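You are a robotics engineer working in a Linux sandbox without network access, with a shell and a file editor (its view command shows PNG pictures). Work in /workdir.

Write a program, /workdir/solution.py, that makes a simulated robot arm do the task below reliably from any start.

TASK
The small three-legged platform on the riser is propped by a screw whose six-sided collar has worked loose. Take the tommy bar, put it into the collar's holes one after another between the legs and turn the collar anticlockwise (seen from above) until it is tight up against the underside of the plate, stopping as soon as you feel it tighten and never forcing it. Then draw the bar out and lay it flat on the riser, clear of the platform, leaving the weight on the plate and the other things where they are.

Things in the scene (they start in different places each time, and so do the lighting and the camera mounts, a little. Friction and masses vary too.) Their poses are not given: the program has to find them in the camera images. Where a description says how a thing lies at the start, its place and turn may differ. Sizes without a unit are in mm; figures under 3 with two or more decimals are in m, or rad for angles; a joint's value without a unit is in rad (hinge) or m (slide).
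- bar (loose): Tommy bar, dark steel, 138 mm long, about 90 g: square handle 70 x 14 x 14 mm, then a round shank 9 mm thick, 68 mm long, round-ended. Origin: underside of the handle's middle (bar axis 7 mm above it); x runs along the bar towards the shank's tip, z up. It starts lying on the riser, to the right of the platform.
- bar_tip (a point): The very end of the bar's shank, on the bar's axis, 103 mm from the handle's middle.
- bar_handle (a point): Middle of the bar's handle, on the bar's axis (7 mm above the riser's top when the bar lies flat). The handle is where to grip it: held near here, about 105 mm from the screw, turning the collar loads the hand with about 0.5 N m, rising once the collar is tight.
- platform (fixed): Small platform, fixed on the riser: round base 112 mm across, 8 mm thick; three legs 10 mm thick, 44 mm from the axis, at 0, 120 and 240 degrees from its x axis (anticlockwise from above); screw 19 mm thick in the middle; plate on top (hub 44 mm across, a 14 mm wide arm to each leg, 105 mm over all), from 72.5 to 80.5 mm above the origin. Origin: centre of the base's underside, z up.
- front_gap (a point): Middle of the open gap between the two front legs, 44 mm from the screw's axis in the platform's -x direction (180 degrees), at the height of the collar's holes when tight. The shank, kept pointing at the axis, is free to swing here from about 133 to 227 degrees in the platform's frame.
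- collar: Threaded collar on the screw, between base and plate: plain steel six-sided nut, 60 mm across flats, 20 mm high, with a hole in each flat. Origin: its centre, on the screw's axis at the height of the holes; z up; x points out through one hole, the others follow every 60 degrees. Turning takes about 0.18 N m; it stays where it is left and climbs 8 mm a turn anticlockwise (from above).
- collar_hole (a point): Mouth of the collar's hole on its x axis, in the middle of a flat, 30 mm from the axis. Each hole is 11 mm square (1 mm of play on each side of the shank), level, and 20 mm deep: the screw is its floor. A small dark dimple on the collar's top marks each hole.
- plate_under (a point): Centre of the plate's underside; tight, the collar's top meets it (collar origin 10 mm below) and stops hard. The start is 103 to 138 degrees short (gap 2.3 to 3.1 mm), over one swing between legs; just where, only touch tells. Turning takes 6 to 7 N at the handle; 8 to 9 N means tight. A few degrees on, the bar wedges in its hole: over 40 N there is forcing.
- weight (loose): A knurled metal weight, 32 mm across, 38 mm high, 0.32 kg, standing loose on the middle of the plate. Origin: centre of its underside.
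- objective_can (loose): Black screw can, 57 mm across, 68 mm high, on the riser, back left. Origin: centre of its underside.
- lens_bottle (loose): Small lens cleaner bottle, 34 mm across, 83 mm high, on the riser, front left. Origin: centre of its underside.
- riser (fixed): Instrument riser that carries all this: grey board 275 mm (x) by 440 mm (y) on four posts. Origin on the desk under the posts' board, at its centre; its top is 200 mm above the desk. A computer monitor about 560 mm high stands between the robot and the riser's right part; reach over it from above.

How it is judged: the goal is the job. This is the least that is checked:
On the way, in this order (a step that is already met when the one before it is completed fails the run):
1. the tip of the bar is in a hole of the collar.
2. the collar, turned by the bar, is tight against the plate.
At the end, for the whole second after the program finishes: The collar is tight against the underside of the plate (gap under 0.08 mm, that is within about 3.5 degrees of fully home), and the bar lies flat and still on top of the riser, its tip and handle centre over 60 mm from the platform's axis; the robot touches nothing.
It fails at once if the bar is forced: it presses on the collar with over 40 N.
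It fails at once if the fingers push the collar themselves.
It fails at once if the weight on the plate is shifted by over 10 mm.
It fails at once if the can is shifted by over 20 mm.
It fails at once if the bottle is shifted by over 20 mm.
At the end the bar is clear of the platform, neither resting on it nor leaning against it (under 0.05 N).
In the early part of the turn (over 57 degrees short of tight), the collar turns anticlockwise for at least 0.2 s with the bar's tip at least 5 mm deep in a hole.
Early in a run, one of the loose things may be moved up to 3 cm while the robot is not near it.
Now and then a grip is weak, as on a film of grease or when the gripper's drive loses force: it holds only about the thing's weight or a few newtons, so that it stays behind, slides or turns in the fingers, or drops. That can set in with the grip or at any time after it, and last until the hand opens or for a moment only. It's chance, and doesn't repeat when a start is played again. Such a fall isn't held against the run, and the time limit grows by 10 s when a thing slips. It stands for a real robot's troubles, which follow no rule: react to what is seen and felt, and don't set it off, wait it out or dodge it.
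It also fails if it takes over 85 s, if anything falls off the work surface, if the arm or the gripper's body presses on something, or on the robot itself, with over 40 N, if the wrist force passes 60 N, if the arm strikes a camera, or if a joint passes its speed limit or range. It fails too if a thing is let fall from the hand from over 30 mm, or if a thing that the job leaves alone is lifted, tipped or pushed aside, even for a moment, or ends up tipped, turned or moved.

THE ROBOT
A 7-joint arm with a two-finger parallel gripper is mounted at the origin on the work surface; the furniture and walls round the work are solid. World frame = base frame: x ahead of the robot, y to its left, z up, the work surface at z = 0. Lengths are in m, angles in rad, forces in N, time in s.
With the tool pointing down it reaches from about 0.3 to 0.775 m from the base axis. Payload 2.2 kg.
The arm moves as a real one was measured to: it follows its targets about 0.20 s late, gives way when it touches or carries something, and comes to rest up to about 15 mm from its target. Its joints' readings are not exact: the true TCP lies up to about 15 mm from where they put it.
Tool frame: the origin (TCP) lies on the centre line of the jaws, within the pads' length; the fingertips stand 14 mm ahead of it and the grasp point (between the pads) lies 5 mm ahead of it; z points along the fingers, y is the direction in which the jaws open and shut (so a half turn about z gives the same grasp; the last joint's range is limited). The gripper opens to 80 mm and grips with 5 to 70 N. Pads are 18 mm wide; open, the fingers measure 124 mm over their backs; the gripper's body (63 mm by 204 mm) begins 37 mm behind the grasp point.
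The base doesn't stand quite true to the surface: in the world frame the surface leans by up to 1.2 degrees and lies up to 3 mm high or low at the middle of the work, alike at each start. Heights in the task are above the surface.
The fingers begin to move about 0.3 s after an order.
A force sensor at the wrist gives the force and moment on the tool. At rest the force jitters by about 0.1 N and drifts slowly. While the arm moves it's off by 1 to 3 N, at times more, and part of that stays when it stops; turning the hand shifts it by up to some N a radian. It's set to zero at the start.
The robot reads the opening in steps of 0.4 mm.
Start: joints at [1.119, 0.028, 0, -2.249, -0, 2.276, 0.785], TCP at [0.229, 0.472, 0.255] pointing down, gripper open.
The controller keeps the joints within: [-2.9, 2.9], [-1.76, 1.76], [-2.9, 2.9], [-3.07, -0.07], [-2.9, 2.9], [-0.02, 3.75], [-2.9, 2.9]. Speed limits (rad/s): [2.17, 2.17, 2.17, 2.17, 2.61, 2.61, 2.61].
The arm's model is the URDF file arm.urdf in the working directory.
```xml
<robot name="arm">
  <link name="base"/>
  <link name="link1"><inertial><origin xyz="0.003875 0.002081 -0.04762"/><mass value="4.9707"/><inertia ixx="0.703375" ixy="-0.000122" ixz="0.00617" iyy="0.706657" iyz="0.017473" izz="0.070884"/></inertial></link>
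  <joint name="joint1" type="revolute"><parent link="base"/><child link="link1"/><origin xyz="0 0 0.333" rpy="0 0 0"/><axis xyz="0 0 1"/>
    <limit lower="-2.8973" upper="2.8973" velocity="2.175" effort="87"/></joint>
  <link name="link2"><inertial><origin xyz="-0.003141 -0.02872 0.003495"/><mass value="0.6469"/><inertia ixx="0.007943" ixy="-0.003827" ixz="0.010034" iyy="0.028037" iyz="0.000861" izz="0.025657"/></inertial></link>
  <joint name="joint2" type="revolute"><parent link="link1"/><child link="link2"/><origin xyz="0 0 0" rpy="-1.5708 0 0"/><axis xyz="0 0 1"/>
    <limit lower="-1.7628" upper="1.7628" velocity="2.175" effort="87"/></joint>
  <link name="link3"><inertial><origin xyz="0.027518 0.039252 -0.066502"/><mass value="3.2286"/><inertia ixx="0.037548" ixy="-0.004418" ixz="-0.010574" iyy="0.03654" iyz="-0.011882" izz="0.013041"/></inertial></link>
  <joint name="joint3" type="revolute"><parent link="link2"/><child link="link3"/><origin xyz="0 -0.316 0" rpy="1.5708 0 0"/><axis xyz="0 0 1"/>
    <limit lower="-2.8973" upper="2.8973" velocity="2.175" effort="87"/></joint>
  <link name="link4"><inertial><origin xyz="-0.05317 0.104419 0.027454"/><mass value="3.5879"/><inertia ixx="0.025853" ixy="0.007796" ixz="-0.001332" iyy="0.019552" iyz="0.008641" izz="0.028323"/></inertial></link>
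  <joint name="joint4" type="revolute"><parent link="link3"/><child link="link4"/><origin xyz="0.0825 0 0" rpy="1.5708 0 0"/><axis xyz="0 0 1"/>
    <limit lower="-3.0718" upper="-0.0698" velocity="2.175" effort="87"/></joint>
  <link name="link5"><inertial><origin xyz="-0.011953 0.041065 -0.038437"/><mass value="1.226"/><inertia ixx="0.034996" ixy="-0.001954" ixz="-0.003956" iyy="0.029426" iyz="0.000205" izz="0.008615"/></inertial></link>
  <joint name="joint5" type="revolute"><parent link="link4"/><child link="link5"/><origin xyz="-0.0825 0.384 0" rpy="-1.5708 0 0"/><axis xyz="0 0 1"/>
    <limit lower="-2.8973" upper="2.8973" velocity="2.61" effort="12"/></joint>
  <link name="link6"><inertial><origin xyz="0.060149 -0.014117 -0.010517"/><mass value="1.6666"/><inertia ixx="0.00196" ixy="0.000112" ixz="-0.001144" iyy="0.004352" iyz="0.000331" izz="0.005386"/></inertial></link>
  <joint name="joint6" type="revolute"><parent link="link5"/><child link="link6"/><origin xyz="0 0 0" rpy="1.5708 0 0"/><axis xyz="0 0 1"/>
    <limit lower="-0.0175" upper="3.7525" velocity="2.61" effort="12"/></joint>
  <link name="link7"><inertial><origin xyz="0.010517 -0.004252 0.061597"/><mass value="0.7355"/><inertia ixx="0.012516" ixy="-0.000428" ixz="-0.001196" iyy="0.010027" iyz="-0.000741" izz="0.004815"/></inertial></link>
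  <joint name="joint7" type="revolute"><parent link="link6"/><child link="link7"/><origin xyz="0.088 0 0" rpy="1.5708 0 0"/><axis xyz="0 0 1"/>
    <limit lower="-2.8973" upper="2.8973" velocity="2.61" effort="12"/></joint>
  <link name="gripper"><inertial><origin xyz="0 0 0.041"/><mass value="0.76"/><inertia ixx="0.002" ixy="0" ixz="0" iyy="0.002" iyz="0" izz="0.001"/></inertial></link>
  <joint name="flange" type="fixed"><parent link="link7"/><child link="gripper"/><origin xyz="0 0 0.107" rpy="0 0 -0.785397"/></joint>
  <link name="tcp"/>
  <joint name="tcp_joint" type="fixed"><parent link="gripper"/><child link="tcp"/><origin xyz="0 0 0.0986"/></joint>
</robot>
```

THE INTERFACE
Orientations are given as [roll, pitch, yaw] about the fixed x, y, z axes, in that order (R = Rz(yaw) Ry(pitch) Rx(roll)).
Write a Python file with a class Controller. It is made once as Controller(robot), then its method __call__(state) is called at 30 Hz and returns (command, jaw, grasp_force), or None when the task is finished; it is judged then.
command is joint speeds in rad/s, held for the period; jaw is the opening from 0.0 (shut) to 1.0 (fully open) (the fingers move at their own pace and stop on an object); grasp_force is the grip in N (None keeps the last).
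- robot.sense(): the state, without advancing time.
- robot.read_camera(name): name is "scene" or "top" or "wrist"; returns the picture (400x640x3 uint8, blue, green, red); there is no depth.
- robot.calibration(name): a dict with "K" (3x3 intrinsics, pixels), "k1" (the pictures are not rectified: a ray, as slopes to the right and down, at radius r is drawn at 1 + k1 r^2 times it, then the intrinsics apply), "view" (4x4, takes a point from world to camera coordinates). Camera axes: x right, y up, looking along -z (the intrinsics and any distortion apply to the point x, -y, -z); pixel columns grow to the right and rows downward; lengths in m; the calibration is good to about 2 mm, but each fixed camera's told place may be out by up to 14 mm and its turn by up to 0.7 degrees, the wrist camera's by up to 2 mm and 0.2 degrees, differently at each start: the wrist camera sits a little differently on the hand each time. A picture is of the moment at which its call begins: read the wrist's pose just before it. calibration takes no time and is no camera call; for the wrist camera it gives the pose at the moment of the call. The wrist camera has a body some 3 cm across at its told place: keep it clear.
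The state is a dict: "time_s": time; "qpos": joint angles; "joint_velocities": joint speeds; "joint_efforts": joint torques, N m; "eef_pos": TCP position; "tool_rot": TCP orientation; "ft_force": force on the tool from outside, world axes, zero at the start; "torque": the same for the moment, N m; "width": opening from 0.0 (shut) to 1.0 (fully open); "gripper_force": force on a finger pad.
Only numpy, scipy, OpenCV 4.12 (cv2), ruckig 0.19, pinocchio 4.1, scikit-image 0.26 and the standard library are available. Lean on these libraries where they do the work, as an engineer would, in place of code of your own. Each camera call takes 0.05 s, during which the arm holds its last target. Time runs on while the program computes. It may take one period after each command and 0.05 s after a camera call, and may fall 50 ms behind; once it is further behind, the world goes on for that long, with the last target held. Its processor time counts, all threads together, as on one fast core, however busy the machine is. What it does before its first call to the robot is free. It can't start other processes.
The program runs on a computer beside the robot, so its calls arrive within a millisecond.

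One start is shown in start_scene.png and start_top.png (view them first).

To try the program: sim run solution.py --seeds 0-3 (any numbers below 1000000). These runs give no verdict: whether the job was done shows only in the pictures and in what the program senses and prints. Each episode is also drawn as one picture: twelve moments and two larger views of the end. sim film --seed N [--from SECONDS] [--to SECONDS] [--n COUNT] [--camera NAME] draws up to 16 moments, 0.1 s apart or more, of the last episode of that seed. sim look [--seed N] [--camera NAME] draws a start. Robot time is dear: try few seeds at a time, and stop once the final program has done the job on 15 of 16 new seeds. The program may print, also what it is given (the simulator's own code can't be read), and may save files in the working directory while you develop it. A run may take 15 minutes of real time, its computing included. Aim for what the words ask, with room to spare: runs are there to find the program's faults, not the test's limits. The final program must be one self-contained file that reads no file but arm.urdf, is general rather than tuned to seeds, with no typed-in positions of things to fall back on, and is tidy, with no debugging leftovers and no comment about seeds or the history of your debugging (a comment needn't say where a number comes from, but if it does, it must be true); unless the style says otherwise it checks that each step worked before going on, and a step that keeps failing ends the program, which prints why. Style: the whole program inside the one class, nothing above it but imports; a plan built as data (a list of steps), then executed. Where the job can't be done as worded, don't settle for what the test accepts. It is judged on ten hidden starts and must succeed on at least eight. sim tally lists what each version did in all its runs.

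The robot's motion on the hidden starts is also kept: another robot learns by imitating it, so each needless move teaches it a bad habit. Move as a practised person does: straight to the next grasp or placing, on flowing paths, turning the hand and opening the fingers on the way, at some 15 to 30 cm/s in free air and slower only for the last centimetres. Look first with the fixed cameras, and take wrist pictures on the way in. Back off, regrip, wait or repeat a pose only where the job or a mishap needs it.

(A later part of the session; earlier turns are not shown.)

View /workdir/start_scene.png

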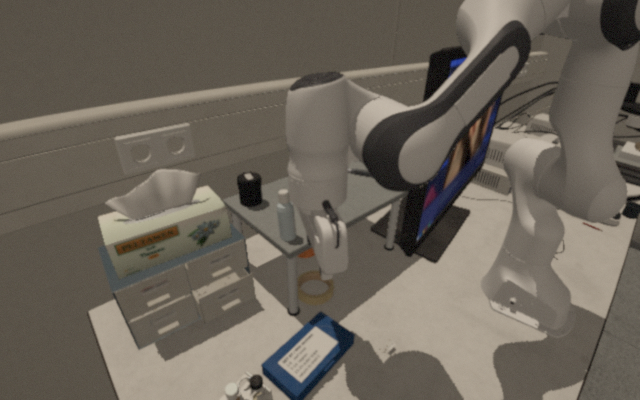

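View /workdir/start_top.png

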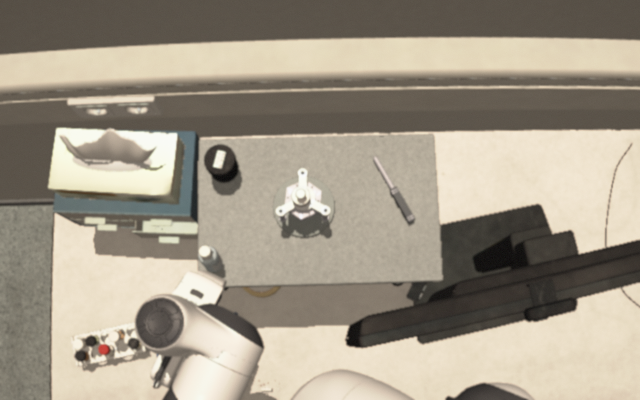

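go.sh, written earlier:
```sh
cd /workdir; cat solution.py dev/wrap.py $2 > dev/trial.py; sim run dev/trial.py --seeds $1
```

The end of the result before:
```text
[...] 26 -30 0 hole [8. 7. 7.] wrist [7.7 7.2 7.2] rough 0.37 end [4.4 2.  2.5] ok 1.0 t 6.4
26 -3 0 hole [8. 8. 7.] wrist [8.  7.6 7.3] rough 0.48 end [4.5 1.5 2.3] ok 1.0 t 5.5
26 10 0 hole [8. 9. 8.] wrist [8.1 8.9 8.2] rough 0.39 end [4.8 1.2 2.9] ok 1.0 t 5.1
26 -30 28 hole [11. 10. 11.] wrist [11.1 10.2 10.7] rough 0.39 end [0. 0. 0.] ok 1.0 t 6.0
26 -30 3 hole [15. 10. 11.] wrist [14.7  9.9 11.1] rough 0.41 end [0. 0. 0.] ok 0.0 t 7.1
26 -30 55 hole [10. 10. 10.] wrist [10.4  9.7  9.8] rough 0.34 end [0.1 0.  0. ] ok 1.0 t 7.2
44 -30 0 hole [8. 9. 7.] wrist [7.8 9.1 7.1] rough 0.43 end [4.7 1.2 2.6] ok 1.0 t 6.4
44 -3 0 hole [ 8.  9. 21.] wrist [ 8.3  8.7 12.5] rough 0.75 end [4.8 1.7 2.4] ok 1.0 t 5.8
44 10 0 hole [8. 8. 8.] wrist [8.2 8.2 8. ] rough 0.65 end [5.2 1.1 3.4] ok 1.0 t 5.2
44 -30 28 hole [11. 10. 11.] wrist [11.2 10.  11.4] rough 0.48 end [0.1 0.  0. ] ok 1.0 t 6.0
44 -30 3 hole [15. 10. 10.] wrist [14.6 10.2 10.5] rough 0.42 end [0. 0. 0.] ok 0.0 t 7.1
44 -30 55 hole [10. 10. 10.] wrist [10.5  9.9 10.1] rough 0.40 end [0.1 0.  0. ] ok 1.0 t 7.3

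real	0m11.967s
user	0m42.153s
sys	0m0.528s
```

```bash
cd /workdir && sed -i 's/c.turned=1.6 if/c.turned=1.8 if/' dev/swing.py && cat > dev/e62.py <<'EOF'
from dev.ed import Ed
import shutil
def A(e):
    e.rep("        force = rate = lag = ease = 0.0\n","        force = rate = lag = ease = trail = 0.0\n")
    e.rep('''            aim = aside + self.MOUTH_RADIUS * (self._ahead(heading) - self._ahead(pace[-1]))
            self.goal.update(heading=heading, aim=self.axis + aim + [0, 0, self._hole_height() + height])
''','''            aim = aside + self.MOUTH_RADIUS * (self._ahead(heading) - self._ahead(pace[-1]))
            # The lean follows a calmed heading; if it followed every correction, the arm would shake.
            trail += 0.06 * (lag + ease - trail)
            roll = self.roll + (self._tilt(self.lean, pace[-1] - trail) - self._tilt(self.lean, heading))[0]
            self.goal.update(heading=heading, roll=roll, aim=self.axis + aim + [0, 0, self._hole_height() + height])
''')
    e.rep("self._move(0.3, heading=self.hole + self.skew)","self._move(0.3, heading=self.hole + self.skew, roll=self.roll)")
def B(e,k):
    e.rep('''        speed = (q - last) / period
''','''        speed = (q - last) / period
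        if push is not None:
            speed = self.speed + %s * (speed - self.speed)  # the course then holds the feedback's jitter
'''%k)
for name,fs in dict(A=[A],B=[lambda e:B(e,.35)],AB=[A,lambda e:B(e,.35)],AB2=[A,lambda e:B(e,.2)]).items():
    shutil.copy('dev/v21.py','dev/v%s.py'%name);e=Ed('dev/v%s.py'%name)
    for f in fs:f(e)
    e.save()
EOF
python -m dev.e62; for v in A B AB AB2; do echo $v; python -m dev.swing dev/v$v.py | grep -v '^26'; done
```

```text
A
0 -30 0 hole [8. 7. 7.] wrist [7.8 6.9 7. ] rough 0.36 end [4.6 1.3 2.5] ok 1.0 t 6.3
0 -3 0 hole [8. 8. 7.] wrist [7.9 8.  7.2] rough 0.32 end [4.8 2.8 2.3] ok 1.0 t 5.5
0 10 0 hole [8. 7. 7.] wrist [7.9 7.  7.2] rough 0.25 end [5.1 0.9 2.9] ok 1.0 t 5.1
0 -30 28 hole [12. 11. 11.] wrist [11.8 10.8 11. ] rough 0.37 end [0. 0. 0.] ok 1.0 t 5.8
0 -30 3 hole [11. 10. 11.] wrist [11.5 10.  10.8] rough 0.42 end [0. 0. 0.] ok 1.0 t 4.6
0 -30 55 hole [10. 10. 10.] wrist [10.5 10.1 10.3] rough 0.34 end [0. 0. 0.] ok 1.0 t 6.9
44 -30 0 hole [8. 8. 7.] wrist [7.8 7.5 7. ] rough 0.40 end [4.7 3.  3.1] ok 1.0 t 6.4
44 -3 0 hole [8. 7. 7.] wrist [8.2 7.1 7.2] rough 0.55 end [4.7 2.  2.5] ok 1.0 t 5.5
44 10 0 hole [8. 8. 8.] wrist [8.2 8.5 8.5] rough 0.55 end [5.2 1.7 3.4] ok 1.0 t 5.2
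44 -30 28 hole [11.  9. 10.] wrist [11.1  9.4 10. ] rough 0.38 end [0.1 0.  0. ] ok 1.0 t 5.9
44 -30 3 hole [11. 11. 10.] wrist [10.7 11.2 10.3] rough 0.43 end [0.  0.1 0. ] ok 1.0 t 4.5
44 -30 55 hole [10. 10. 10.] wrist [10.4  9.6  9.9] rough 0.35 end [0.  0.  0.1] ok 1.0 t 7.2
B
0 -30 0 hole [8. 7. 7.] wrist [7.8 6.7 7. ] rough 0.20 end [4.3 1.7 3.2] ok 1.0 t 6.3
0 -3 0 hole [8. 7. 8.] wrist [7.9 7.2 7.5] rough 0.18 end [4.8 1.8 2.3] ok 1.0 t 5.5
0 10 0 hole [8. 7. 7.] wrist [7.9 7.  7.3] rough 0.18 end [5.4 1.5 3.4] ok 1.0 t 5.0
0 -30 28 hole [14. 13. 13.] wrist [13.7 13.4 12.7] rough 0.21 end [0.1 0.1 0. ] ok 1.0 t 5.7
0 -30 3 hole [12. 12. 12.] wrist [11.7 11.9 11.7] rough 0.23 end [0.1 0.  0. ] ok 1.0 t 4.6
0 -30 55 hole [13. 12. 13.] wrist [12.7 12.2 12.8] rough 0.19 end [0. 0. 0.] ok 1.0 t 6.9
44 -30 0 hole [9. 8. 9.] wrist [8.5 8.1 8.5] rough 0.21 end [4.3 1.5 2.1] ok 1.0 t 6.6
44 -3 0 hole [9. 8. 8.] wrist [9.1 7.5 8.1] rough 0.36 end [4.5 3.5 2.5] ok 1.0 t 5.6
44 10 0 hole [8. 8. 8.] wrist [8.4 8.2 8.1] rough 0.27 end [5.2 0.9 3.6] ok 1.0 t 5.1
44 -30 28 hole [12. 10. 11.] wrist [11.5 10.2 11.1] rough 0.24 end [0. 0. 0.] ok 1.0 t 5.8
44 -30 3 hole [12. 11. 11.] wrist [12.1 11.  10.5] rough 0.24 end [0.1 0.1 0. ] ok 1.0 t 4.6
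44 -30 55 hole [11. 10. 11.] wrist [11.3 10.3 11.1] rough 0.23 end [0.  0.1 0. ] ok 1.0 t 7.3
AB
0 -30 0 hole [8. 7. 7.] wrist [7.8 6.7 7. ] rough 0.20 end [4.3 1.7 3.2] ok 1.0 t 6.3
0 -3 0 hole [8. 7. 8.] wrist [7.9 7.2 7.5] rough 0.18 end [4.8 1.8 2.3] ok 1.0 t 5.5
0 10 0 hole [8. 7. 7.] wrist [7.9 7.  7.3] rough 0.18 end [5.4 1.5 3.4] ok 1.0 t 5.0
0 -30 28 hole [14. 13. 13.] wrist [13.7 13.4 12.7] rough 0.21 end [0.1 0.1 0. ] ok 1.0 t 5.7
0 -30 3 hole [12. 12. 12.] wrist [11.7 11.9 11.7] rough 0.23 end [0.1 0.  0. ] ok 1.0 t 4.6
0 -30 55 hole [13. 12. 13.] wrist [12.7 12.2 12.8] rough 0.19 end [0. 0. 0.] ok 1.0 t 6.9
44 -30 0 hole [8. 8. 8.] wrist [8.1 8.  8.3] rough 0.25 end [4.3 0.8 2.4] ok 1.0 t 6.4
44 -3 0 hole [9. 7. 8.] wrist [8.7 7.3 7.7] rough 0.26 end [4.5 0.3 2.2] ok 1.0 t 5.5
44 10 0 hole [8. 9. 9.] wrist [8.4 8.7 8.7] rough 0.27 end [5.2 0.6 3.6] ok 1.0 t 5.1
44 -30 28 hole [11. 10. 10.] wrist [11.1 10.3 10.1] rough 0.22 end [0. 0. 0.] ok 1.0 t 5.8
44 -30 3 hole [12. 11. 10.] wrist [12.3 10.6  9.6] rough 0.23 end [0.  0.  0.1] ok 1.0 t 4.5
44 -30 55 hole [11. 11. 11.] wrist [11.3 11.1 10.8] rough 0.21 end [0. 0. 0.] ok 1.0 t 7.2
AB2
0 -30 0 hole [8. 9. 7.] wrist [7.8 8.6 7.1] rough 0.19 end [4.  0.5 3.1] ok 1.0 t 6.4
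0 -3 0 hole [8. 8. 8.] wrist [7.9 7.7 7.6] rough 0.17 end [4.5 1.7 2.4] ok 1.0 t 5.6
0 10 0 hole [8. 7. 7.] wrist [8.  7.5 7.5] rough 0.18 end [5.4 1.9 3.2] ok 1.0 t 5.0
0 -30 28 hole [13. 14. 15.] wrist [12.7 14.  14.8] rough 0.18 end [0. 0. 0.] ok 1.0 t 5.8
0 -30 3 hole [13. 12. 13.] wrist [13.  11.8 13.3] rough 0.20 end [0. 0. 0.] ok 1.0 t 4.6
0 -30 55 hole [14. 10. 15.] wrist [13.8  9.8 14.7] rough 0.19 end [0. 0. 0.] ok 1.0 t 7.0
44 -30 0 hole [10.  9. 10.] wrist [10.2  8.7  9.6] rough 0.25 end [4.1 1.4 2.2] ok 1.0 t 6.4
44 -3 0 hole [9. 8. 8.] wrist [9.3 7.8 8.3] rough 0.23 end [4.9 1.3 2.5] ok 1.0 t 5.5
44 10 0 hole [9. 9. 9.] wrist [9.2 8.5 8.8] rough 0.26 end [5.4 1.6 3.9] ok 1.0 t 5.1
44 -30 28 hole [12. 11. 11.] wrist [11.9 10.9 11. ] rough 0.20 end [0.  0.1 0. ] ok 1.0 t 5.8
44 -30 3 hole [11. 11. 10.] wrist [11.4 11.3  9.9] rough 0.21 end [0.1 0.  0. ] ok 1.0 t 4.5
44 -30 55 hole [11. 11. 12.] wrist [11.4 10.8 11.7] rough 0.19 end [0. 0. 0.] ok 1.0 t 7.3
```

```bash
cd /workdir && python - <<'EOF'
from dev.ed import Ed
import shutil
shutil.copy('dev/vA.py','dev/vC.py');e=Ed('dev/vC.py')
e.rep("(period + self.period), -6, 6)\n","(period + self.period), -6, 6) * (push is None)\n");e.save()
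shutil.copy('dev/vC.py','dev/vD.py');e=Ed('dev/vD.py')
e.rep("        speed = (q - last) / period\n","        speed = (q - last) / period\n        if push is not None: speed=self.speed+.65*(speed-self.speed)\n");e.save()
s=open('dev/swing.py').read().replace("for lean in (0,26,44)","for lean in (0,44,65)");open('dev/swing.py','w').write(s)
EOF
for v in 21 A C D; do echo $v; python -m dev.swing dev/v$v.py | if [ $v = 21 -o $v = A ]; then grep '^65'; else cat; fi; done
```

```text
21
65 -30 0 hole [ 8. 10.  8.] wrist [7.8 9.6 8. ] rough 0.46 end [4.6 1.3 3. ] ok 1.0 t 6.5
65 -3 0 hole [ 8. 17. 52.] wrist [ 8.4 13.2 29.7] rough 1.00 end [  4.7 -41.7 -41.4] ok 1.0 t 4.6
65 10 0 hole [ 9.  9. 10.] wrist [9.  8.8 9.7] rough 0.79 end [4.9 2.6 6.6] ok 1.0 t 5.2
65 -30 28 hole [11. 12. 12.] wrist [11.1 11.5 12.2] rough 0.46 end [0.1 0.  0. ] ok 1.0 t 6.0
65 -30 3 hole [10. 10. 10.] wrist [10.2 10.3 10.5] rough 0.49 end [0. 0. 0.] ok 1.0 t 4.5
65 -30 55 hole [10. 11. 10.] wrist [10.4 10.9 10.2] rough 0.46 end [0.  0.1 0. ] ok 1.0 t 7.4
A
65 -30 0 hole [8. 8. 8.] wrist [7.8 8.  8.1] rough 0.40 end [4.6 2.8 3.3] ok 1.0 t 6.5
65 -3 0 hole [9. 9. 9.] wrist [8.5 8.8 9.1] rough 0.68 end [4.6 2.2 2.2] ok 1.0 t 5.6
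65 10 0 hole [9. 9. 9.] wrist [8.8 9.1 8.9] rough 0.66 end [5.3 0.8 3.7] ok 1.0 t 5.3
65 -30 28 hole [11. 10. 10.] wrist [11.2  9.5 10.1] rough 0.41 end [0.  0.1 0. ] ok 1.0 t 5.9
65 -30 3 hole [10. 11. 10.] wrist [10.  10.8  9.9] rough 0.43 end [0. 0. 0.] ok 1.0 t 4.5
65 -30 55 hole [11. 11. 12.] wrist [10.7 11.2 12.3] rough 0.39 end [0. 0. 0.] ok 1.0 t 7.4
C
0 -30 0 hole [9. 8. 8.] wrist [8.8 7.6 8.3] rough 0.25 end [5.7 2.9 4.4] ok 1.0 t 6.4
0 -3 0 hole [9. 9. 9.] wrist [9.3 8.7 8.7] rough 0.22 end [5.7 1.8 4. ] ok 1.0 t 5.5
0 10 0 hole [10. 10.  9.] wrist [9.8 9.7 9.3] rough 0.24 end [6.4 4.4 4.9] ok 1.0 t 5.0
0 -30 28 hole [13. 12. 12.] wrist [12.5 11.8 11.9] rough 0.24 end [0.1 0.  0. ] ok 1.0 t 5.7
0 -30 3 hole [11. 10. 10.] wrist [11.3 10.2 10.3] rough 0.26 end [0. 0. 0.] ok 1.0 t 4.5
0 -30 55 hole [11. 12. 13.] wrist [11.2 12.3 12.5] rough 0.22 end [0. 0. 0.] ok 1.0 t 6.9
44 -30 0 hole [ 8. 10. 10.] wrist [ 8.  10.2 10.3] rough 0.29 end [5.1 2.5 2.6] ok 1.0 t 6.6
44 -3 0 hole [10.  9.  9.] wrist [10.   8.7  9.2] rough 0.30 end [4.6 2.2 2.6] ok 1.0 t 5.6
44 10 0 hole [10.  9.  9.] wrist [9.6 8.7 9. ] rough 0.35 end [6.  4.8 4.7] ok 1.0 t 5.2
44 -30 28 hole [12. 10. 11.] wrist [11.7  9.6 10.7] rough 0.25 end [0. 0. 0.] ok 1.0 t 5.9
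44 -30 3 hole [10. 11. 10.] wrist [ 9.7 10.7 10.1] rough 0.27 end [0. 0. 0.] ok 1.0 t 4.5
44 -30 55 hole [11. 10. 11.] wrist [11.  10.5 11.4] rough 0.26 end [0. 0. 0.] ok 1.0 t 7.3
65 -30 0 hole [10. 13. 15.] wrist [ 9.6 13.2 14.7] rough 0.34 end [3.9 6.1 6.4] ok 1.0 t 6.8
65 -3 0 hole [11. 12. 14.] wrist [11.  12.5 14.3] rough 0.43 end [4.7 0.6 6. ] ok 1.0 t 5.8
65 10 0 hole [11. 10. 11.] wrist [11.4  9.7 11.4] rough 0.40 end [4.8 4.7 4.7] ok 1.0 t 5.3
65 -30 28 hole [12. 12. 14.] wrist [11.9 12.3 13.7] rough 0.33 end [0.  0.  0.1] ok 1.0 t 5.9
65 -30 3 hole [10. 10. 10.] wrist [ 9.7 10.3  9.9] rough 0.27 end [0. 0. 0.] ok 1.0 t 4.5
65 -30 55 hole [12. 13. 12.] wrist [12.1 12.7 12.1] rough 0.32 end [0.  0.1 0.1] ok 1.0 t 7.5
D
0 -30 0 hole [9. 8. 9.] wrist [8.9 7.7 8.7] rough 0.22 end [5.6 3.  4.4] ok 1.0 t 6.4
0 -3 0 hole [10.  9.  9.] wrist [9.5 9.2 8.9] rough 0.21 end [5.7 2.5 3.9] ok 1.0 t 5.4
0 10 0 hole [10. 10. 10.] wrist [9.8 9.5 9.6] rough 0.23 end [6.3 2.3 5.1] ok 1.0 t 5.0
0 -30 28 hole [13. 12. 12.] wrist [13.  11.9 12.3] rough 0.21 end [0.1 0.  0. ] ok 1.0 t 5.7
0 -30 3 hole [12. 11. 11.] wrist [11.8 11.4 11.2] rough 0.22 end [0. 0. 0.] ok 1.0 t 4.6
0 -30 55 hole [12. 11. 12.] wrist [11.9 10.9 12.2] rough 0.19 end [0. 0. 0.] ok 1.0 t 6.9
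44 -30 0 hole [ 8. 10. 10.] wrist [ 8.  10.3 10.5] rough 0.30 end [5.2 1.3 4.3] ok 1.0 t 6.5
44 -3 0 hole [10.  9.  9.] wrist [10.   9.2  9.4] rough 0.25 end [4.3 3.4 2.9] ok 1.0 t 5.6
44 10 0 hole [10.  9.  9.] wrist [9.7 8.9 9.3] rough 0.26 end [6.4 5.1 3.3] ok 1.0 t 5.2
44 -30 28 hole [12. 13. 12.] wrist [11.9 13.  12. ] rough 0.25 end [0. 0. 0.] ok 1.0 t 5.8
44 -30 3 hole [ 9. 10. 10.] wrist [ 9.4 10.4  9.9] rough 0.24 end [0. 0. 0.] ok 1.0 t 4.5
44 -30 55 hole [11. 11. 12.] wrist [11.2 10.5 11.7] rough 0.24 end [0. 0. 0.] ok 1.0 t 7.3
65 -30 0 hole [13. 11. 35.] wrist [12.7 11.3 11.5] rough 0.32 end [3.7 1.6 0.5] ok 1.0 t 7.2
65 -3 0 hole [11. 12. 14.] wrist [11.3 12.4 13.7] rough 0.35 end [4.5 0.4 4.4] ok 1.0 t 5.8
65 10 0 hole [11. 10. 11.] wrist [11.4  9.6 10.6] rough 0.38 end [5.6 4.6 4.7] ok 1.0 t 5.3
65 -30 28 hole [12. 14. 11.] wrist [11.8 13.6 10.8] rough 0.27 end [0.  0.  0.1] ok 1.0 t 5.9
65 -30 3 hole [10. 11. 10.] wrist [10.2 10.7 10.2] rough 0.24 end [0. 0. 0.] ok 1.0 t 4.5
65 -30 55 hole [12. 12. 12.] wrist [12.3 12.2 11.7] rough 0.29 end [0.  0.  0.1] ok 1.0 t 7.4
```

```bash
cd /workdir && cp dev/vA.py solution.py && python - <<'EOF'
from dev.ed import Ed
e=Ed()
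e.rep('''            raise self.Mishap("the handle is not between the fingers")
''','''            raise self.Mishap("the handle is not between the fingers")
        if self.state["gripper_force"] < 0.5 * self.GRIP_FORCE:
            raise self.Slip("the grip has gone weak")
''')
e.save()
EOF
awk 'length>120' solution.py; sh dev/go.sh 1001 | cut -c1-700
```

```text
seed 1001: ran (31.76 s, 0.09 s of it while the program computed)
  peaks (forces smoothed over 0.04 s; joint_speed as a share of its limit): {'wrist_N': 10.66, 'joint_speed': 0.67}
  printed:
       see_bar 3.5 True [-44.4 -97.    7.1] 15.7 room 19
       see_bar 4.4 True [-44.2 -97.2   7.1] 15.5 room 19
       see_bar 30.4 True [-52.  -99.5   7. ] 15.8 room 19
    Done: the collar is tight after 129 degrees and the bar is laid down.
    0.0_survey(0) 0.2_set_out(0) 3.4_reach(0) 5.4_grip(0) 6.1_carry(0) 8.3_insert(0) 9.4_turn(-1) 11.9_withdraw(34) 12.6_change_hole(34) 14.1_insert(34) 15.2_turn(35) 18.7_withdraw(94) 19.5_change_hole(94) 20.9_insert(94) 22.1_turn(96) 25.9_withdraw(129) 26.6_lay_down(129) 30.4_check_end(129) 30.4_check_end(129)
    shifts 6.5:0.04,0.00 7.2:0.04,-0.11 7.7:0.04,-0.49 9.4:0.04,0.09 11.9:-0.10,0.39 12.6:0.01,0.19 13.8:0.04,0.02 15.2:0.05,0.03 18.7:-0.09,0.23 19.4:0.02,0.09 20.7:0.03,-0.13 22.1:0.03,0.09 25.9:-0.14,0.15 26.6:0.03,-0.02
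    collar 2.6:0[-2.8,-3.9,-3.5] 2.8:-3[0.4,-0.4,0.5] 3.0:-3[-0.3,0.0,-0.3,-1.3] 3.3:-4[-0.5,0.3,0.1,0.3] 6.5:-3[0.5] 7.2:-3[-0.1,0.0] 7.7:-3[] 9.4:*-3[-0.8] 11.9:*-25[-3.9] 12.6:*-29[] 13.8:-29[] 15.2:*-29[1.4] 18.7:*-26[-3.4] 19.4:*-29[] 20.7:-29[] 22.1:*-29[1.5] 25.9:*12[-6.1] 26.6:*6[]
    hold [104.5  -0.4   9.    0.8   0. ] cal [-0.5  0.2  0.5 -0.5  0.1  1.4  2.1  0.5 -0.5  0.2 -2.1 -1.2  0.7  0.4  0.9 -1.4 13.4  1.7  8.9  0.1] [472.3 252.8 201.7]
    innov 2.6:3/72.5 2.8:3/2.3 3.0:3/0.9 3.3:3/0.8 6.5:1/4.9 7.2:2/3.6 11.9:1/6.6 15.2:1/8.1 18.7:1/0.5 22.1:1/0.5 25.9:1/1.3
    swing [  0.    0.   44.  -25.  -31.   34.2] loose {'can': array([ 34.4, 158.7]), 'bottle': array([-115.9,  182.3])} monitor [210.8 212.6] [ 15.1 -98.9]
    saved 34
seed 1001 drawn, picture: /workdir/pics/film_43_1001.png
1 run
```

```bash
cd /workdir && cat > dev/a70.py <<'EOF'
import pickle,sys,numpy as np,pinocchio as pin
from solution import Controller as C
for n in map(int,sys.argv[1:]):
    log,pics,(wm,ta)=pickle.load(open('dev/runs/%03d.pkl'%n,'rb'));c=C(None);c.top_axis=ta;zero=None;o=[];prev=''
    for l in log:
        if l['step']=='_insert' and prev!='_insert': t0=l['st']['time_s'];zero=None;o.append([0,0,0])
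        prev=l['step']
        if l['step'] not in('_insert','_turn','_withdraw'): continue
        if zero is None:
            if l['st']['time_s']>t0+.28: zero=l['load']
            continue
        H=c._hand(l['st']['qpos'],l['cal']);f,m=(l['load']-zero).reshape(2,3)@(H.rotation*[1,-1,-1]);tip=l['tip'];depth=.03-(l['axis']-tip[:3,3])[:2]@tip[:2,0]
        if depth<.009: continue
        x=l['course']['hold'][0]-depth;w=f[1]*x-m[2];ft=w/(depth-.0045);tot=abs(ft)+abs(f[1]+ft)
        if tot>o[-1][0]: o[-1]=[tot,l['st']['time_s'],l['step']]
    print(n,*['%.0fN@%.1f%s'%tuple(x) for x in o])
EOF
python -m dev.a70 21 22 24 25 26 27 29 30 31 32 33 34; python -m dev.show 34 8 27
```

View /workdir/dev/t.png

```text
21 14N@10.6_turn 14N@18.2_turn
22 19N@18.6_turn 17N@24.0_turn 12N@30.7_turn
24 18N@12.3_turn 18N@17.2_turn
25 23N@11.0_turn 17N@14.8_insert 19N@22.4_turn
26 15N@10.3_turn 21N@17.1_turn 18N@22.3_turn
27 17N@10.5_turn 20N@15.9_turn 16N@22.3_turn
29 15N@19.3_turn 14N@25.9_turn 16N@32.4_turn
30 16N@9.7_turn 14N@16.6_withdraw 13N@22.0_turn
31 17N@12.1_turn 13N@19.7_withdraw 15N@23.4_turn
32 20N@11.4_turn 22N@17.7_turn 13N@24.1_turn
33 79N@25.8_turn 47N@34.1_withdraw 29N@40.3_turn
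34 29N@12.4_withdraw 39N@19.1_withdraw 39N@26.3_withdraw
```

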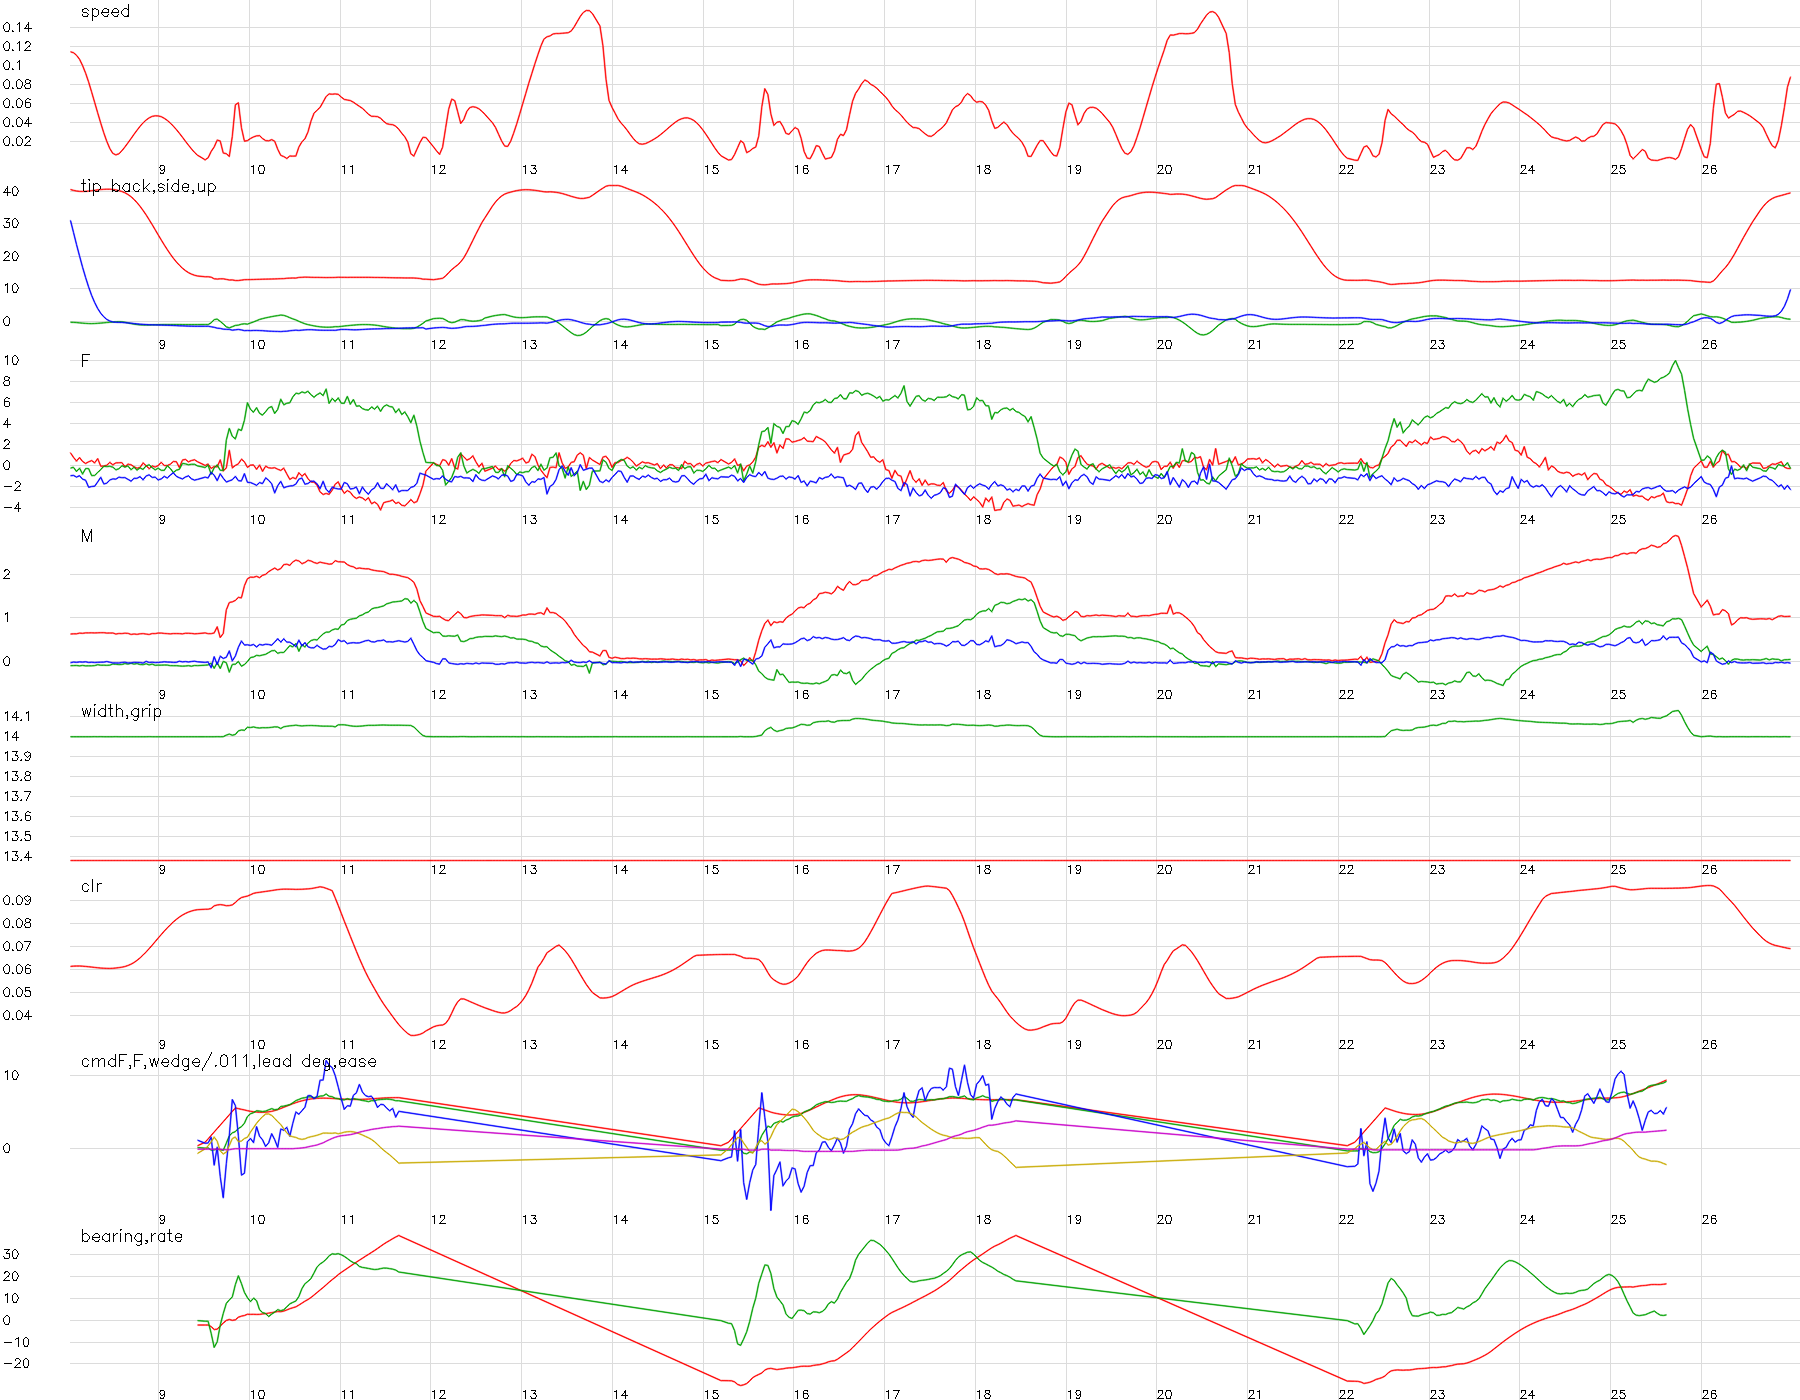

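```bash
cd /workdir && python - <<'EOF'
from dev.ed import Ed
e=Ed()
e.rep('''        self._move(0.3, **self._along(self.hole + max(0.02 - self.skew, 0), self.goal["aim"][2] - self.axis[2]))
''','''        slack = self.hole + max(0.02 - self.skew, 0) - max(ease, 0)
        self._move(0.3, **self._along(slack, self.goal["aim"][2] - self.axis[2]))
''')
e.save()
EOF
python -m dev.swing solution.py | grep -v '^65' | cut -c1-110 | head -12; sim run solution.py --seeds 2000-2007 | grep -v drawn; sim tally | tail -1
```

```text
0 -30 0 hole [8. 7. 7.] wrist [7.8 6.9 7. ] rough 0.36 end [4.6 1.3 2.5] ok 1.0 t 6.3
0 -3 0 hole [8. 8. 7.] wrist [7.9 8.  7.2] rough 0.32 end [4.8 2.8 2.3] ok 1.0 t 5.5
0 10 0 hole [8. 7. 7.] wrist [7.9 7.  7.2] rough 0.25 end [5.1 0.9 2.9] ok 1.0 t 5.1
0 -30 28 hole [12. 11. 11.] wrist [11.8 10.8 11. ] rough 0.37 end [0. 0. 0.] ok 1.0 t 5.8
0 -30 3 hole [11. 10. 11.] wrist [11.5 10.  10.8] rough 0.42 end [0. 0. 0.] ok 1.0 t 4.6
0 -30 55 hole [10. 10. 10.] wrist [10.5 10.1 10.3] rough 0.34 end [0. 0. 0.] ok 1.0 t 6.9
44 -30 0 hole [8. 8. 7.] wrist [7.8 7.5 7. ] rough 0.40 end [4.7 3.  3.1] ok 1.0 t 6.4
44 -3 0 hole [8. 7. 7.] wrist [8.2 7.1 7.2] rough 0.55 end [4.7 2.  2.5] ok 1.0 t 5.5
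44 10 0 hole [8. 8. 8.] wrist [8.2 8.5 8.5] rough 0.55 end [5.2 1.7 3.4] ok 1.0 t 5.2
44 -30 28 hole [11.  9. 10.] wrist [11.1  9.4 10. ] rough 0.38 end [0.1 0.  0. ] ok 1.0 t 5.9
44 -30 3 hole [11. 11. 10.] wrist [10.7 11.2 10.3] rough 0.43 end [0.  0.1 0. ] ok 1.0 t 4.5
44 -30 55 hole [10. 10. 10.] wrist [10.4  9.6  9.9] rough 0.35 end [0.  0.  0.1] ok 1.0 t 7.2
seed 2000: ran (30.64 s, 0.07 s of it while the program computed)
  peaks (forces smoothed over 0.04 s; joint_speed as a share of its limit): {'wrist_N': 9.69, 'joint_speed': 0.71}
  printed:
    Done: the collar is tight after 129 degrees and the bar is laid down.
seed 2001: ran (4.88 s, 0.08 s of it while the program computed)
  peaks (forces smoothed over 0.04 s; joint_speed as a share of its limit): {'wrist_N': 2.45, 'joint_speed': 0.67}
  printed:
    reach: there is no room for the hand at the bar's place; giving up.
seed 2002: ran (25.56 s, 0.09 s of it while the program computed)
  peaks (forces smoothed over 0.04 s; joint_speed as a share of its limit): {'wrist_N': 10.46, 'joint_speed': 0.77}
  printed:
    Done: the collar is tight after 133 degrees and the bar is laid down.
seed 2003: ran (31.54 s, 0.09 s of it while the program computed)
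  peaks (forces smoothed over 0.04 s; joint_speed as a share of its limit): {'wrist_N': 10.12, 'joint_speed': 0.69}
  printed:
    Done: the collar is tight after 133 degrees and the bar is laid down.
seed 2004: ran (35.53 s, 0.07 s of it while the program computed)
  peaks (forces smoothed over 0.04 s; joint_speed as a share of its limit): {'wrist_N': 9.97, 'joint_speed': 0.67}
  printed:
    Done: the collar is tight after 136 degrees and the bar is laid down.
seed 2005: ran (28.89 s, 0.07 s of it while the program computed)
  peaks (forces smoothed over 0.04 s; joint_speed as a share of its limit): {'wrist_N': 10.44, 'joint_speed': 0.76}
  printed:
    Done: the collar is tight after 117 degrees and the bar is laid down.
seed 2006: ran (29.65 s, 0.15 s of it while the program computed)
  peaks (forces smoothed over 0.04 s; joint_speed as a share of its limit): {'wrist_N': 10.42, 'joint_speed': 0.76}
  printed:
    Done: the collar is tight after 104 degrees and the bar is laid down.
seed 2007: ran (29.99 s, 0.07 s of it while the program computed)
  peaks (forces smoothed over 0.04 s; joint_speed as a share of its limit): {'wrist_N': 9.91, 'joint_speed': 0.75}
  printed:
    Done: the collar is tight after 117 degrees and the bar is laid down.
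8 run
version 24, solution.py as it stands: 8 runs, on seeds 2000-2007; peak wrist force 10 N, highest fall 0 mm, largest shift of a thing to be left alone 1 mm
```

```bash
cd /workdir && ls -t pics | head -8; a=$(sim look --seed 2001 --camera top | awk '{print $2}'); b=$(sim look --seed 2006 --camera top | awk '{print $2}'); cp $a dev/l2001.png; cp $b dev/l2006.png; python - <<'EOF'
import cv2,numpy as np,glob
f=lambda s:cv2.imread(sorted(glob.glob('pics/film_*_%d.png'%s))[-1])[675:]
A=np.hstack([cv2.resize(cv2.imread('dev/l%d.png'%s)[90:330,160:480],(600,450)) for s in(2001,2006)])
cv2.imwrite('dev/w.png',np.vstack([A,f(2001),f(2006)]))
EOF
```

View /workdir/dev/w.png

```text
film_51_2007.png
film_51_2006.png
film_51_2005.png
film_51_2004.png
film_51_2003.png
film_51_2002.png
film_51_2001.png
film_51_2000.png
```

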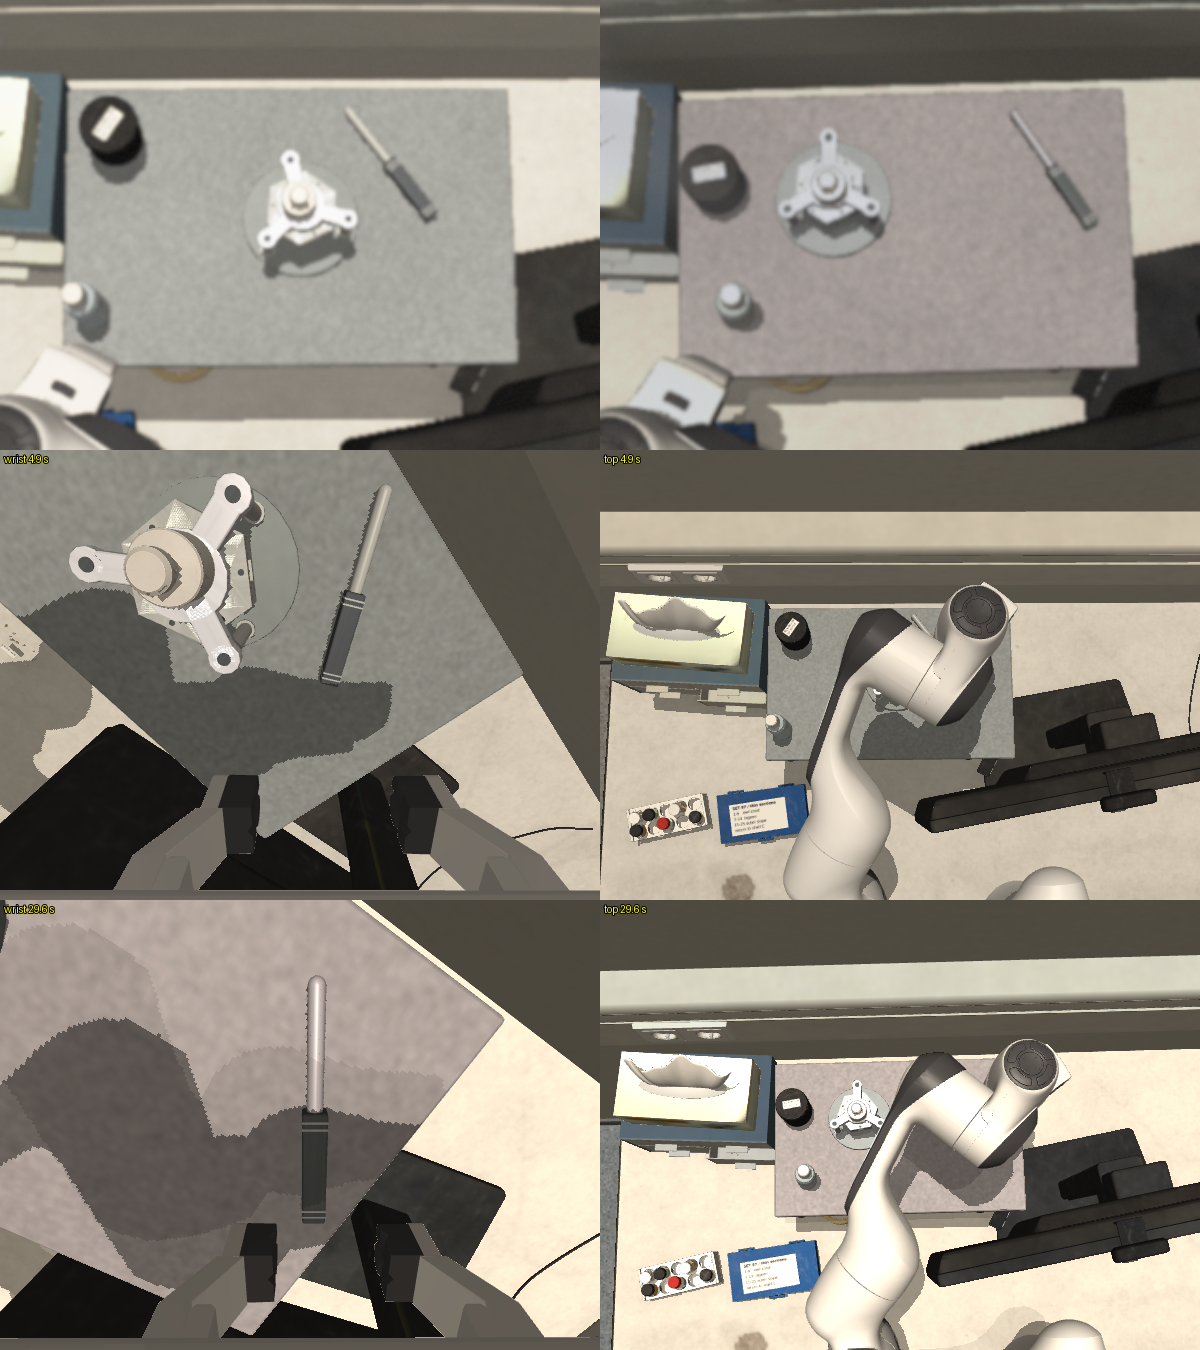

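```bash
cd /workdir && cat > dev/a71.py <<'EOF'
import pickle,glob,sys,cv2,time,itertools,numpy as np,pinocchio as pin
np.set_printoptions(precision=0,suppress=True,linewidth=220)
src=open('solution.py').read().replace("        if room < -0.002 or","        self.info=room,self._monitor_room(self._pose(place)),opening,place\n        if room < -0.002 or")
for a,b in zip(sys.argv[1::2],sys.argv[2::2]): assert a in src;src=src.replace(a,b)
g={};exec(src,g);C=g['Controller']
cal=pickle.load(open(glob.glob('dev/probe_*.pkl')[0],'rb'))['top'][1]
c=C(None);v=c.View(cv2.imread('dev/l2001.png',0).astype(np.float32),cal['K'],cal['k1'],pin.SE3(np.diag([1.,-1,-1,1])@cal['view']))
fd=c._find_legs(v,c._under_camera(v,.2805),(.3,.45),.001);c.top_axis=np.r_[fd[0][:2],.2];c.cal=np.r_[np.zeros(15),c.top_axis,fd[1],0]
du=c._find_duct(v,c.axis-[0,.18,0])-c.axis[0];b=c._find_bar(v,c.axis+[du-.13,-.18,.007],.13);e,w=c._find_monitor(v);c._see_loose_things(v)
S=pickle.load(open('dev/starts2.pkl','rb'));S0=('dev/l2001.png',c.cal,(b[0]-c.axis,b[1]),c.loose,(e-c.axis[:2],w),du)
rng=np.random.default_rng(1);bad=n=0;T=[]
for k,(f,cl,bar,loose,mon,duct) in enumerate([S0]+S+S+S):
    c=C(None);c.cal=cl.copy();c.loose=loose
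    if k>200: a=rng.uniform(0,6.28);bar=bar[0]+rng.uniform(.015,.03)*c._ahead(a),bar[1]+rng.uniform(-.1,.1)
    if c._bar_room(*bar)<.003: continue
    c.cal[15:17]=.5*(np.array([.213,.211])-mon[0])+.5*np.array([.599-duct,.211-mon[0][1]])
    c.monitor=np.array([.213,.211])-c.axis[:2],np.array([np.sin(.11),-np.cos(.11)]);c.duct=.599-c.axis[0];t=time.process_time()
    try: c._choose_place(bar);ok=1
    except c.Impasse: ok=0
    T.append(time.process_time()-t);r,m,op,p=c.info
    if c.info[0]<.003 or not ok or k==0: print(k,f[-8:-4],'OK' if ok else 'NO',bar[0][:2]*1e3,'h %.0f yaw %.0f barroom %.0f | room %.1f mon %.0f open %.0f hold %.0f askew %.0f'%(np.degrees(bar[1]),np.degrees(cl[18]),1e3*c._bar_room(*bar),r*1e3,m*1e3,op*1e3,p['hold'][0]*1e3,np.degrees(p['heading']-bar[1])))
print('time',np.percentile(T,[50,95,100])*1e3)
EOF
python -m dev.a71; echo; python -m dev.a71 "0.026, 0.036)" "0.026, 0.034, 0.042)" "0.015, -0.021)" "0.015, -0.021, -0.027)" "[0, 8, -8, 16]" "[0, 8, -8, 16, 24, 32]"
```

```text
0 2001 OK [  26. -102.] h 35 yaw 14 barroom 35 | room 7.1 mon 32 open 76 hold 124 askew 16
449 /208 NO [ 24. -92.] h 24 yaw 3 barroom 31 | room -14.6 mon 31 open 80 hold 124 askew 16
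time [ 1.  6. 14.]

0 2001 OK [  26. -102.] h 35 yaw 14 barroom 35 | room 9.2 mon 34 open 80 hold 104 askew 32
time [ 1.  6. 21.]
```

```bash
cd /workdir && cp solution.py dev/v24.py && cat > dev/e63.py <<'EOF'
from dev.ed import Ed
e=Ed()
e.rep('''        hold                 the tip's''','''        skew                 the bar's turn to the left in the hole, about its mouth; it grows as the tip comes out
        hold                 the tip's''')
e.rep('''    def _pose(self, c):
        """The TCP's pose for the coordinates c. The bar dips about the middle of the hole."""
        roll, dip''','''    def _unskewed(self, c):
        """The same line of the bar as the coordinates c give, told by its aim and heading alone."""
        heading = c["heading"] + c["skew"] * np.interp(c["back"], (self.TIP_IN, self.TIP_OUT), (1, 3))
        aim = c["aim"] + (self.MOUTH_RADIUS - 0.004) * (self._ahead(heading) - self._ahead(c["heading"]))
        return dict(c, aim=aim, heading=heading, skew=0.0)

    def _pose(self, c):
        """The TCP's pose for the coordinates c. The bar dips about the middle of the hole."""
        c = self._unskewed(c)
        roll, dip''')
e.rep("back=-hold[0], hold=hold, lean=0.0, roll=0.0, pitch=0.0)","back=-hold[0], hold=hold, lean=0.0, roll=0.0, pitch=0.0, skew=0.0)")
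e.rep("back=back, lean=0.0, roll=roll, pitch=pitch)","back=back, lean=0.0, roll=roll, pitch=pitch, skew=0.0)")
e.between("    def _along(self","    def _latest(self",'''    def _at_hole(self, heading, back, height=None):
        aim = self.axis + [0, 0, self._hole_height() if height is None else height]
        return dict(aim=aim, heading=heading, back=back, lean=self.lean, roll=self.roll, pitch=0.0, skew=self.skew)

''')
e.between("    def _swing_room(self","    def _choose_swing(self",'''    def _swing_room(self, heading, balls):
        """The least gap to the monitor and the balls, on the way into the hole with this heading and when pushing."""
        stages = [(0, back) for back in np.linspace(self.TIP_OUT, self.TIP_IN, 3)]
        poses = [self._pose({**self.goal, **self._at_hole(heading + lead, back)})
                 for lead, back in (*stages, (self.HOLE_LAG - self.skew, self.TIP_IN))]
        tips = [pose * self._held(self.goal["hold"]) for pose in poses]
        bar = np.vstack([tip.translation - np.outer(np.linspace(0.06, 0.135, 7), tip.rotation[:, 0]) for tip in tips])
        gaps = np.linalg.norm(bar[:, None] - balls[:, :3], axis=2) - balls[:, 3] - 0.009
        return min(gaps.min(initial=1.0), self._monitor_room(poses[0]), self._monitor_room(poses[-1]),
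                   *(self._hand_room(pose, 2 * self.BAR_HALF, balls) for pose in poses))

''')
e.rep('''self.goal["heading"] - self.skew
''','''self.goal["heading"]
''')
e.rep('''        began, finish = self.now, self.last_heading + self.HOLE_LAG
''','''        self.goal = self._unskewed(self.goal)
        began, finish = self.now, self.last_heading + self.HOLE_LAG
''')
e.rep('''        self._move(0.3, **self._along(slack, self.goal["aim"][2] - self.axis[2]))
''','''        self._move(0.3, heading=slack, skew=self.skew, aim=np.r_[self.axis[:2], self.goal["aim"][2]])
''')
e.rep("heading=self.hole + self.skew, roll=self.roll)","heading=self.hole, roll=self.roll)")
e.rep("*rolled], -0.0055)","*rolled], -0.003)")
e.between("        options = itertools.product((0, 0.008","            pose = self._pose(place)\n",'''        options = itertools.product((0, 0.008, 0.016, 0.026, 0.036), (0, -0.008, 0.008, -0.015, 0.015, -0.021, -0.026),
                                    np.radians([0, 8, -8, 16, 24, 32]))
        for effort, behind, aside, askew in sorted((1.6 * b + abs(s) + 0.07 * abs(a), b, s, a) for b, s, a in options):
            if effort > best[0]:
                break
            span = 2 * (abs(aside) + self.BAR_HALF / np.cos(askew) + 0.011 * np.tan(abs(askew)))
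            if taking and span > 0.068:
                continue
            if taking:
                hold = self._hold_at(self.GRIP_AHEAD - behind)
            ahead = self.HANDLE_TO_TIP - hold[0]
            point = middle + (ahead if taking else ahead - behind) * self._ahead(heading)
            point += aside * self._ahead(heading + askew + np.pi / 2)
            place = self._over(self.axis + point, heading + askew, hold)
            opening = min(span + 0.026, 0.08) if taking else 0.034
''')
e.save()
s=open('dev/a63.py').read().replace("r[0]<.006 or '[  4' in r[1]","r[0]<.005");open('dev/a63.py','w').write(s)
EOF
python -m dev.e63; awk 'length>120' solution.py; python -m dev.a71; python -m dev.a63;  python -m dev.swing solution.py | sed -n '1p;4p;8p;10p'
```

```text
0 2001 OK [  26. -102.] h 35 yaw 14 barroom 35 | room 10.5 mon 39 open 51 hold 124 askew 24
449 /208 NO [ 24. -92.] h 24 yaw 3 barroom 31 | room -3.9 mon 38 open 72 hold 124 askew 32
time [ 1.  7. 19.]
dev/looks/209.png the can, the bottle or the monitor leaves no room to swing the bar from hole to hole -0.0038011221568569464 {'can': array([108.,  81.]), 'bottle': array([-84.,  88.])}
dev/looks/229.png the can, the bottle or the monitor leaves no room to swing the bar from hole to hole -0.017466025412606306 {'can': array([ -32., -103.]), 'bottle': array([-147.,   29.])}
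dev/looks/268.png the can, the bottle or the monitor leaves no room to swing the bar from hole to hole -0.015281835758245496 {'can': array([-102.,   58.]), 'bottle': array([-137.,  126.])}
dev/looks/275.png the can, the bottle or the monitor leaves no room to swing the bar from hole to hole -0.03201295822769897 {'can': array([-119.,  -31.]), 'bottle': array([-126.,   52.])}
dev/looks/319.png the can, the bottle or the monitor leaves no room to swing the bar from hole to hole -0.015318881777904806 {'can': array([-93., -76.]), 'bottle': array([-147.,   84.])}
dev/looks/329.png the can, the bottle or the monitor leaves no room to swing the bar from hole to hole -0.005327663047038411 {'can': array([ 18., 172.]), 'bottle': array([-151.,  209.])}
dev/looks/338.png the can, the bottle or the monitor leaves no room to swing the bar from hole to hole -0.022961642119000317 {'can': array([-122.,   46.]), 'bottle': array([-104.,  -55.])}
232 [486. 325.] yaw -3 bar [ -69. -248.] 30 grip 88 open 40 mon 22 hand 86 | lean,first,last [  4. -18.  18. -20. -25.  36.] room -1.5 (mon 27.2) can [48. 95.] bottle [-92.  78.] laymon 22
234 [449. 342.] yaw -1 bar [ -18. -221.] 35 grip 88 open 40 mon 41 hand 66 | lean,first,last [  4. -18.  18. -20. -22.  39.] room -0.8 (mon 10.9) can [79. 86.] bottle [-118.   72.] laymon 41
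220 [499. 202.] yaw 14 bar [ -74. -136.] 25 grip 88 open 40 mon 14 hand 26 | lean,first,last [  4.   0.   0.   0. -28.  53.] room -0.3 (mon -0.4) can [ 30. 224.] bottle [-148.  221.] laymon 14
335 [466. 314.] yaw -1 bar [ -11. -247.] 30 grip 88 open 40 mon 11 hand 48 | lean,first,last [  4. -18.  18. -20. -23.  38.] room 0.0 (mon 6.3) can [75. 87.] bottle [-114.   75.] laymon 11
_20 [462. 314.] yaw 5 bar [ -13. -213.] 20 grip 88 open 40 mon 27 hand 48 | lean,first,last [  0.   0.  15.   3. -17.  44.] room 4.6 (mon 6.5) can [ 61. 102.] bottle [-112.   90.] laymon 27
264 [440. 313.] yaw -10 bar [   0. -258.] 15 grip 88 open 70 mon 13 hand 57 | lean,first,last [  0. -18.  33. -20. -31.  30.] room 5.0 (mon 13.2) can [ 87. 109.] bottle [-58.  89.] laymon 13
Counter({' [  0.   0.  26. ': 86, ' [  0.   0.   0. ': 41, ' [  0.   0.  15. ': 28, ' [  0.   0.  35. ': 13, ' [  4. -18.  18. ': 8, ' [  0.   0.  44. ': 8, ' [  0. -18.  18. ': 6, ' [  4.   0.   0. ': 2, ' [  0. -18.  33. ': 1})
0 -30 0 hole [8. 7. 7.] wrist [7.8 6.9 7. ] rough 0.36 end [4.6 1.3 2.5] ok 1.0 t 6.3
0 -30 28 hole [12. 11. 11.] wrist [11.8 10.8 11. ] rough 0.37 end [0. 0. 0.] ok 1.0 t 5.8
44 -3 0 hole [8. 7. 7.] wrist [8.2 7.1 7.2] rough 0.55 end [4.7 2.  2.5] ok 1.0 t 5.5
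44 -30 28 hole [11.  9. 10.] wrist [11.1  9.4 10. ] rough 0.38 end [0.1 0.  0. ] ok 1.0 t 5.9
```

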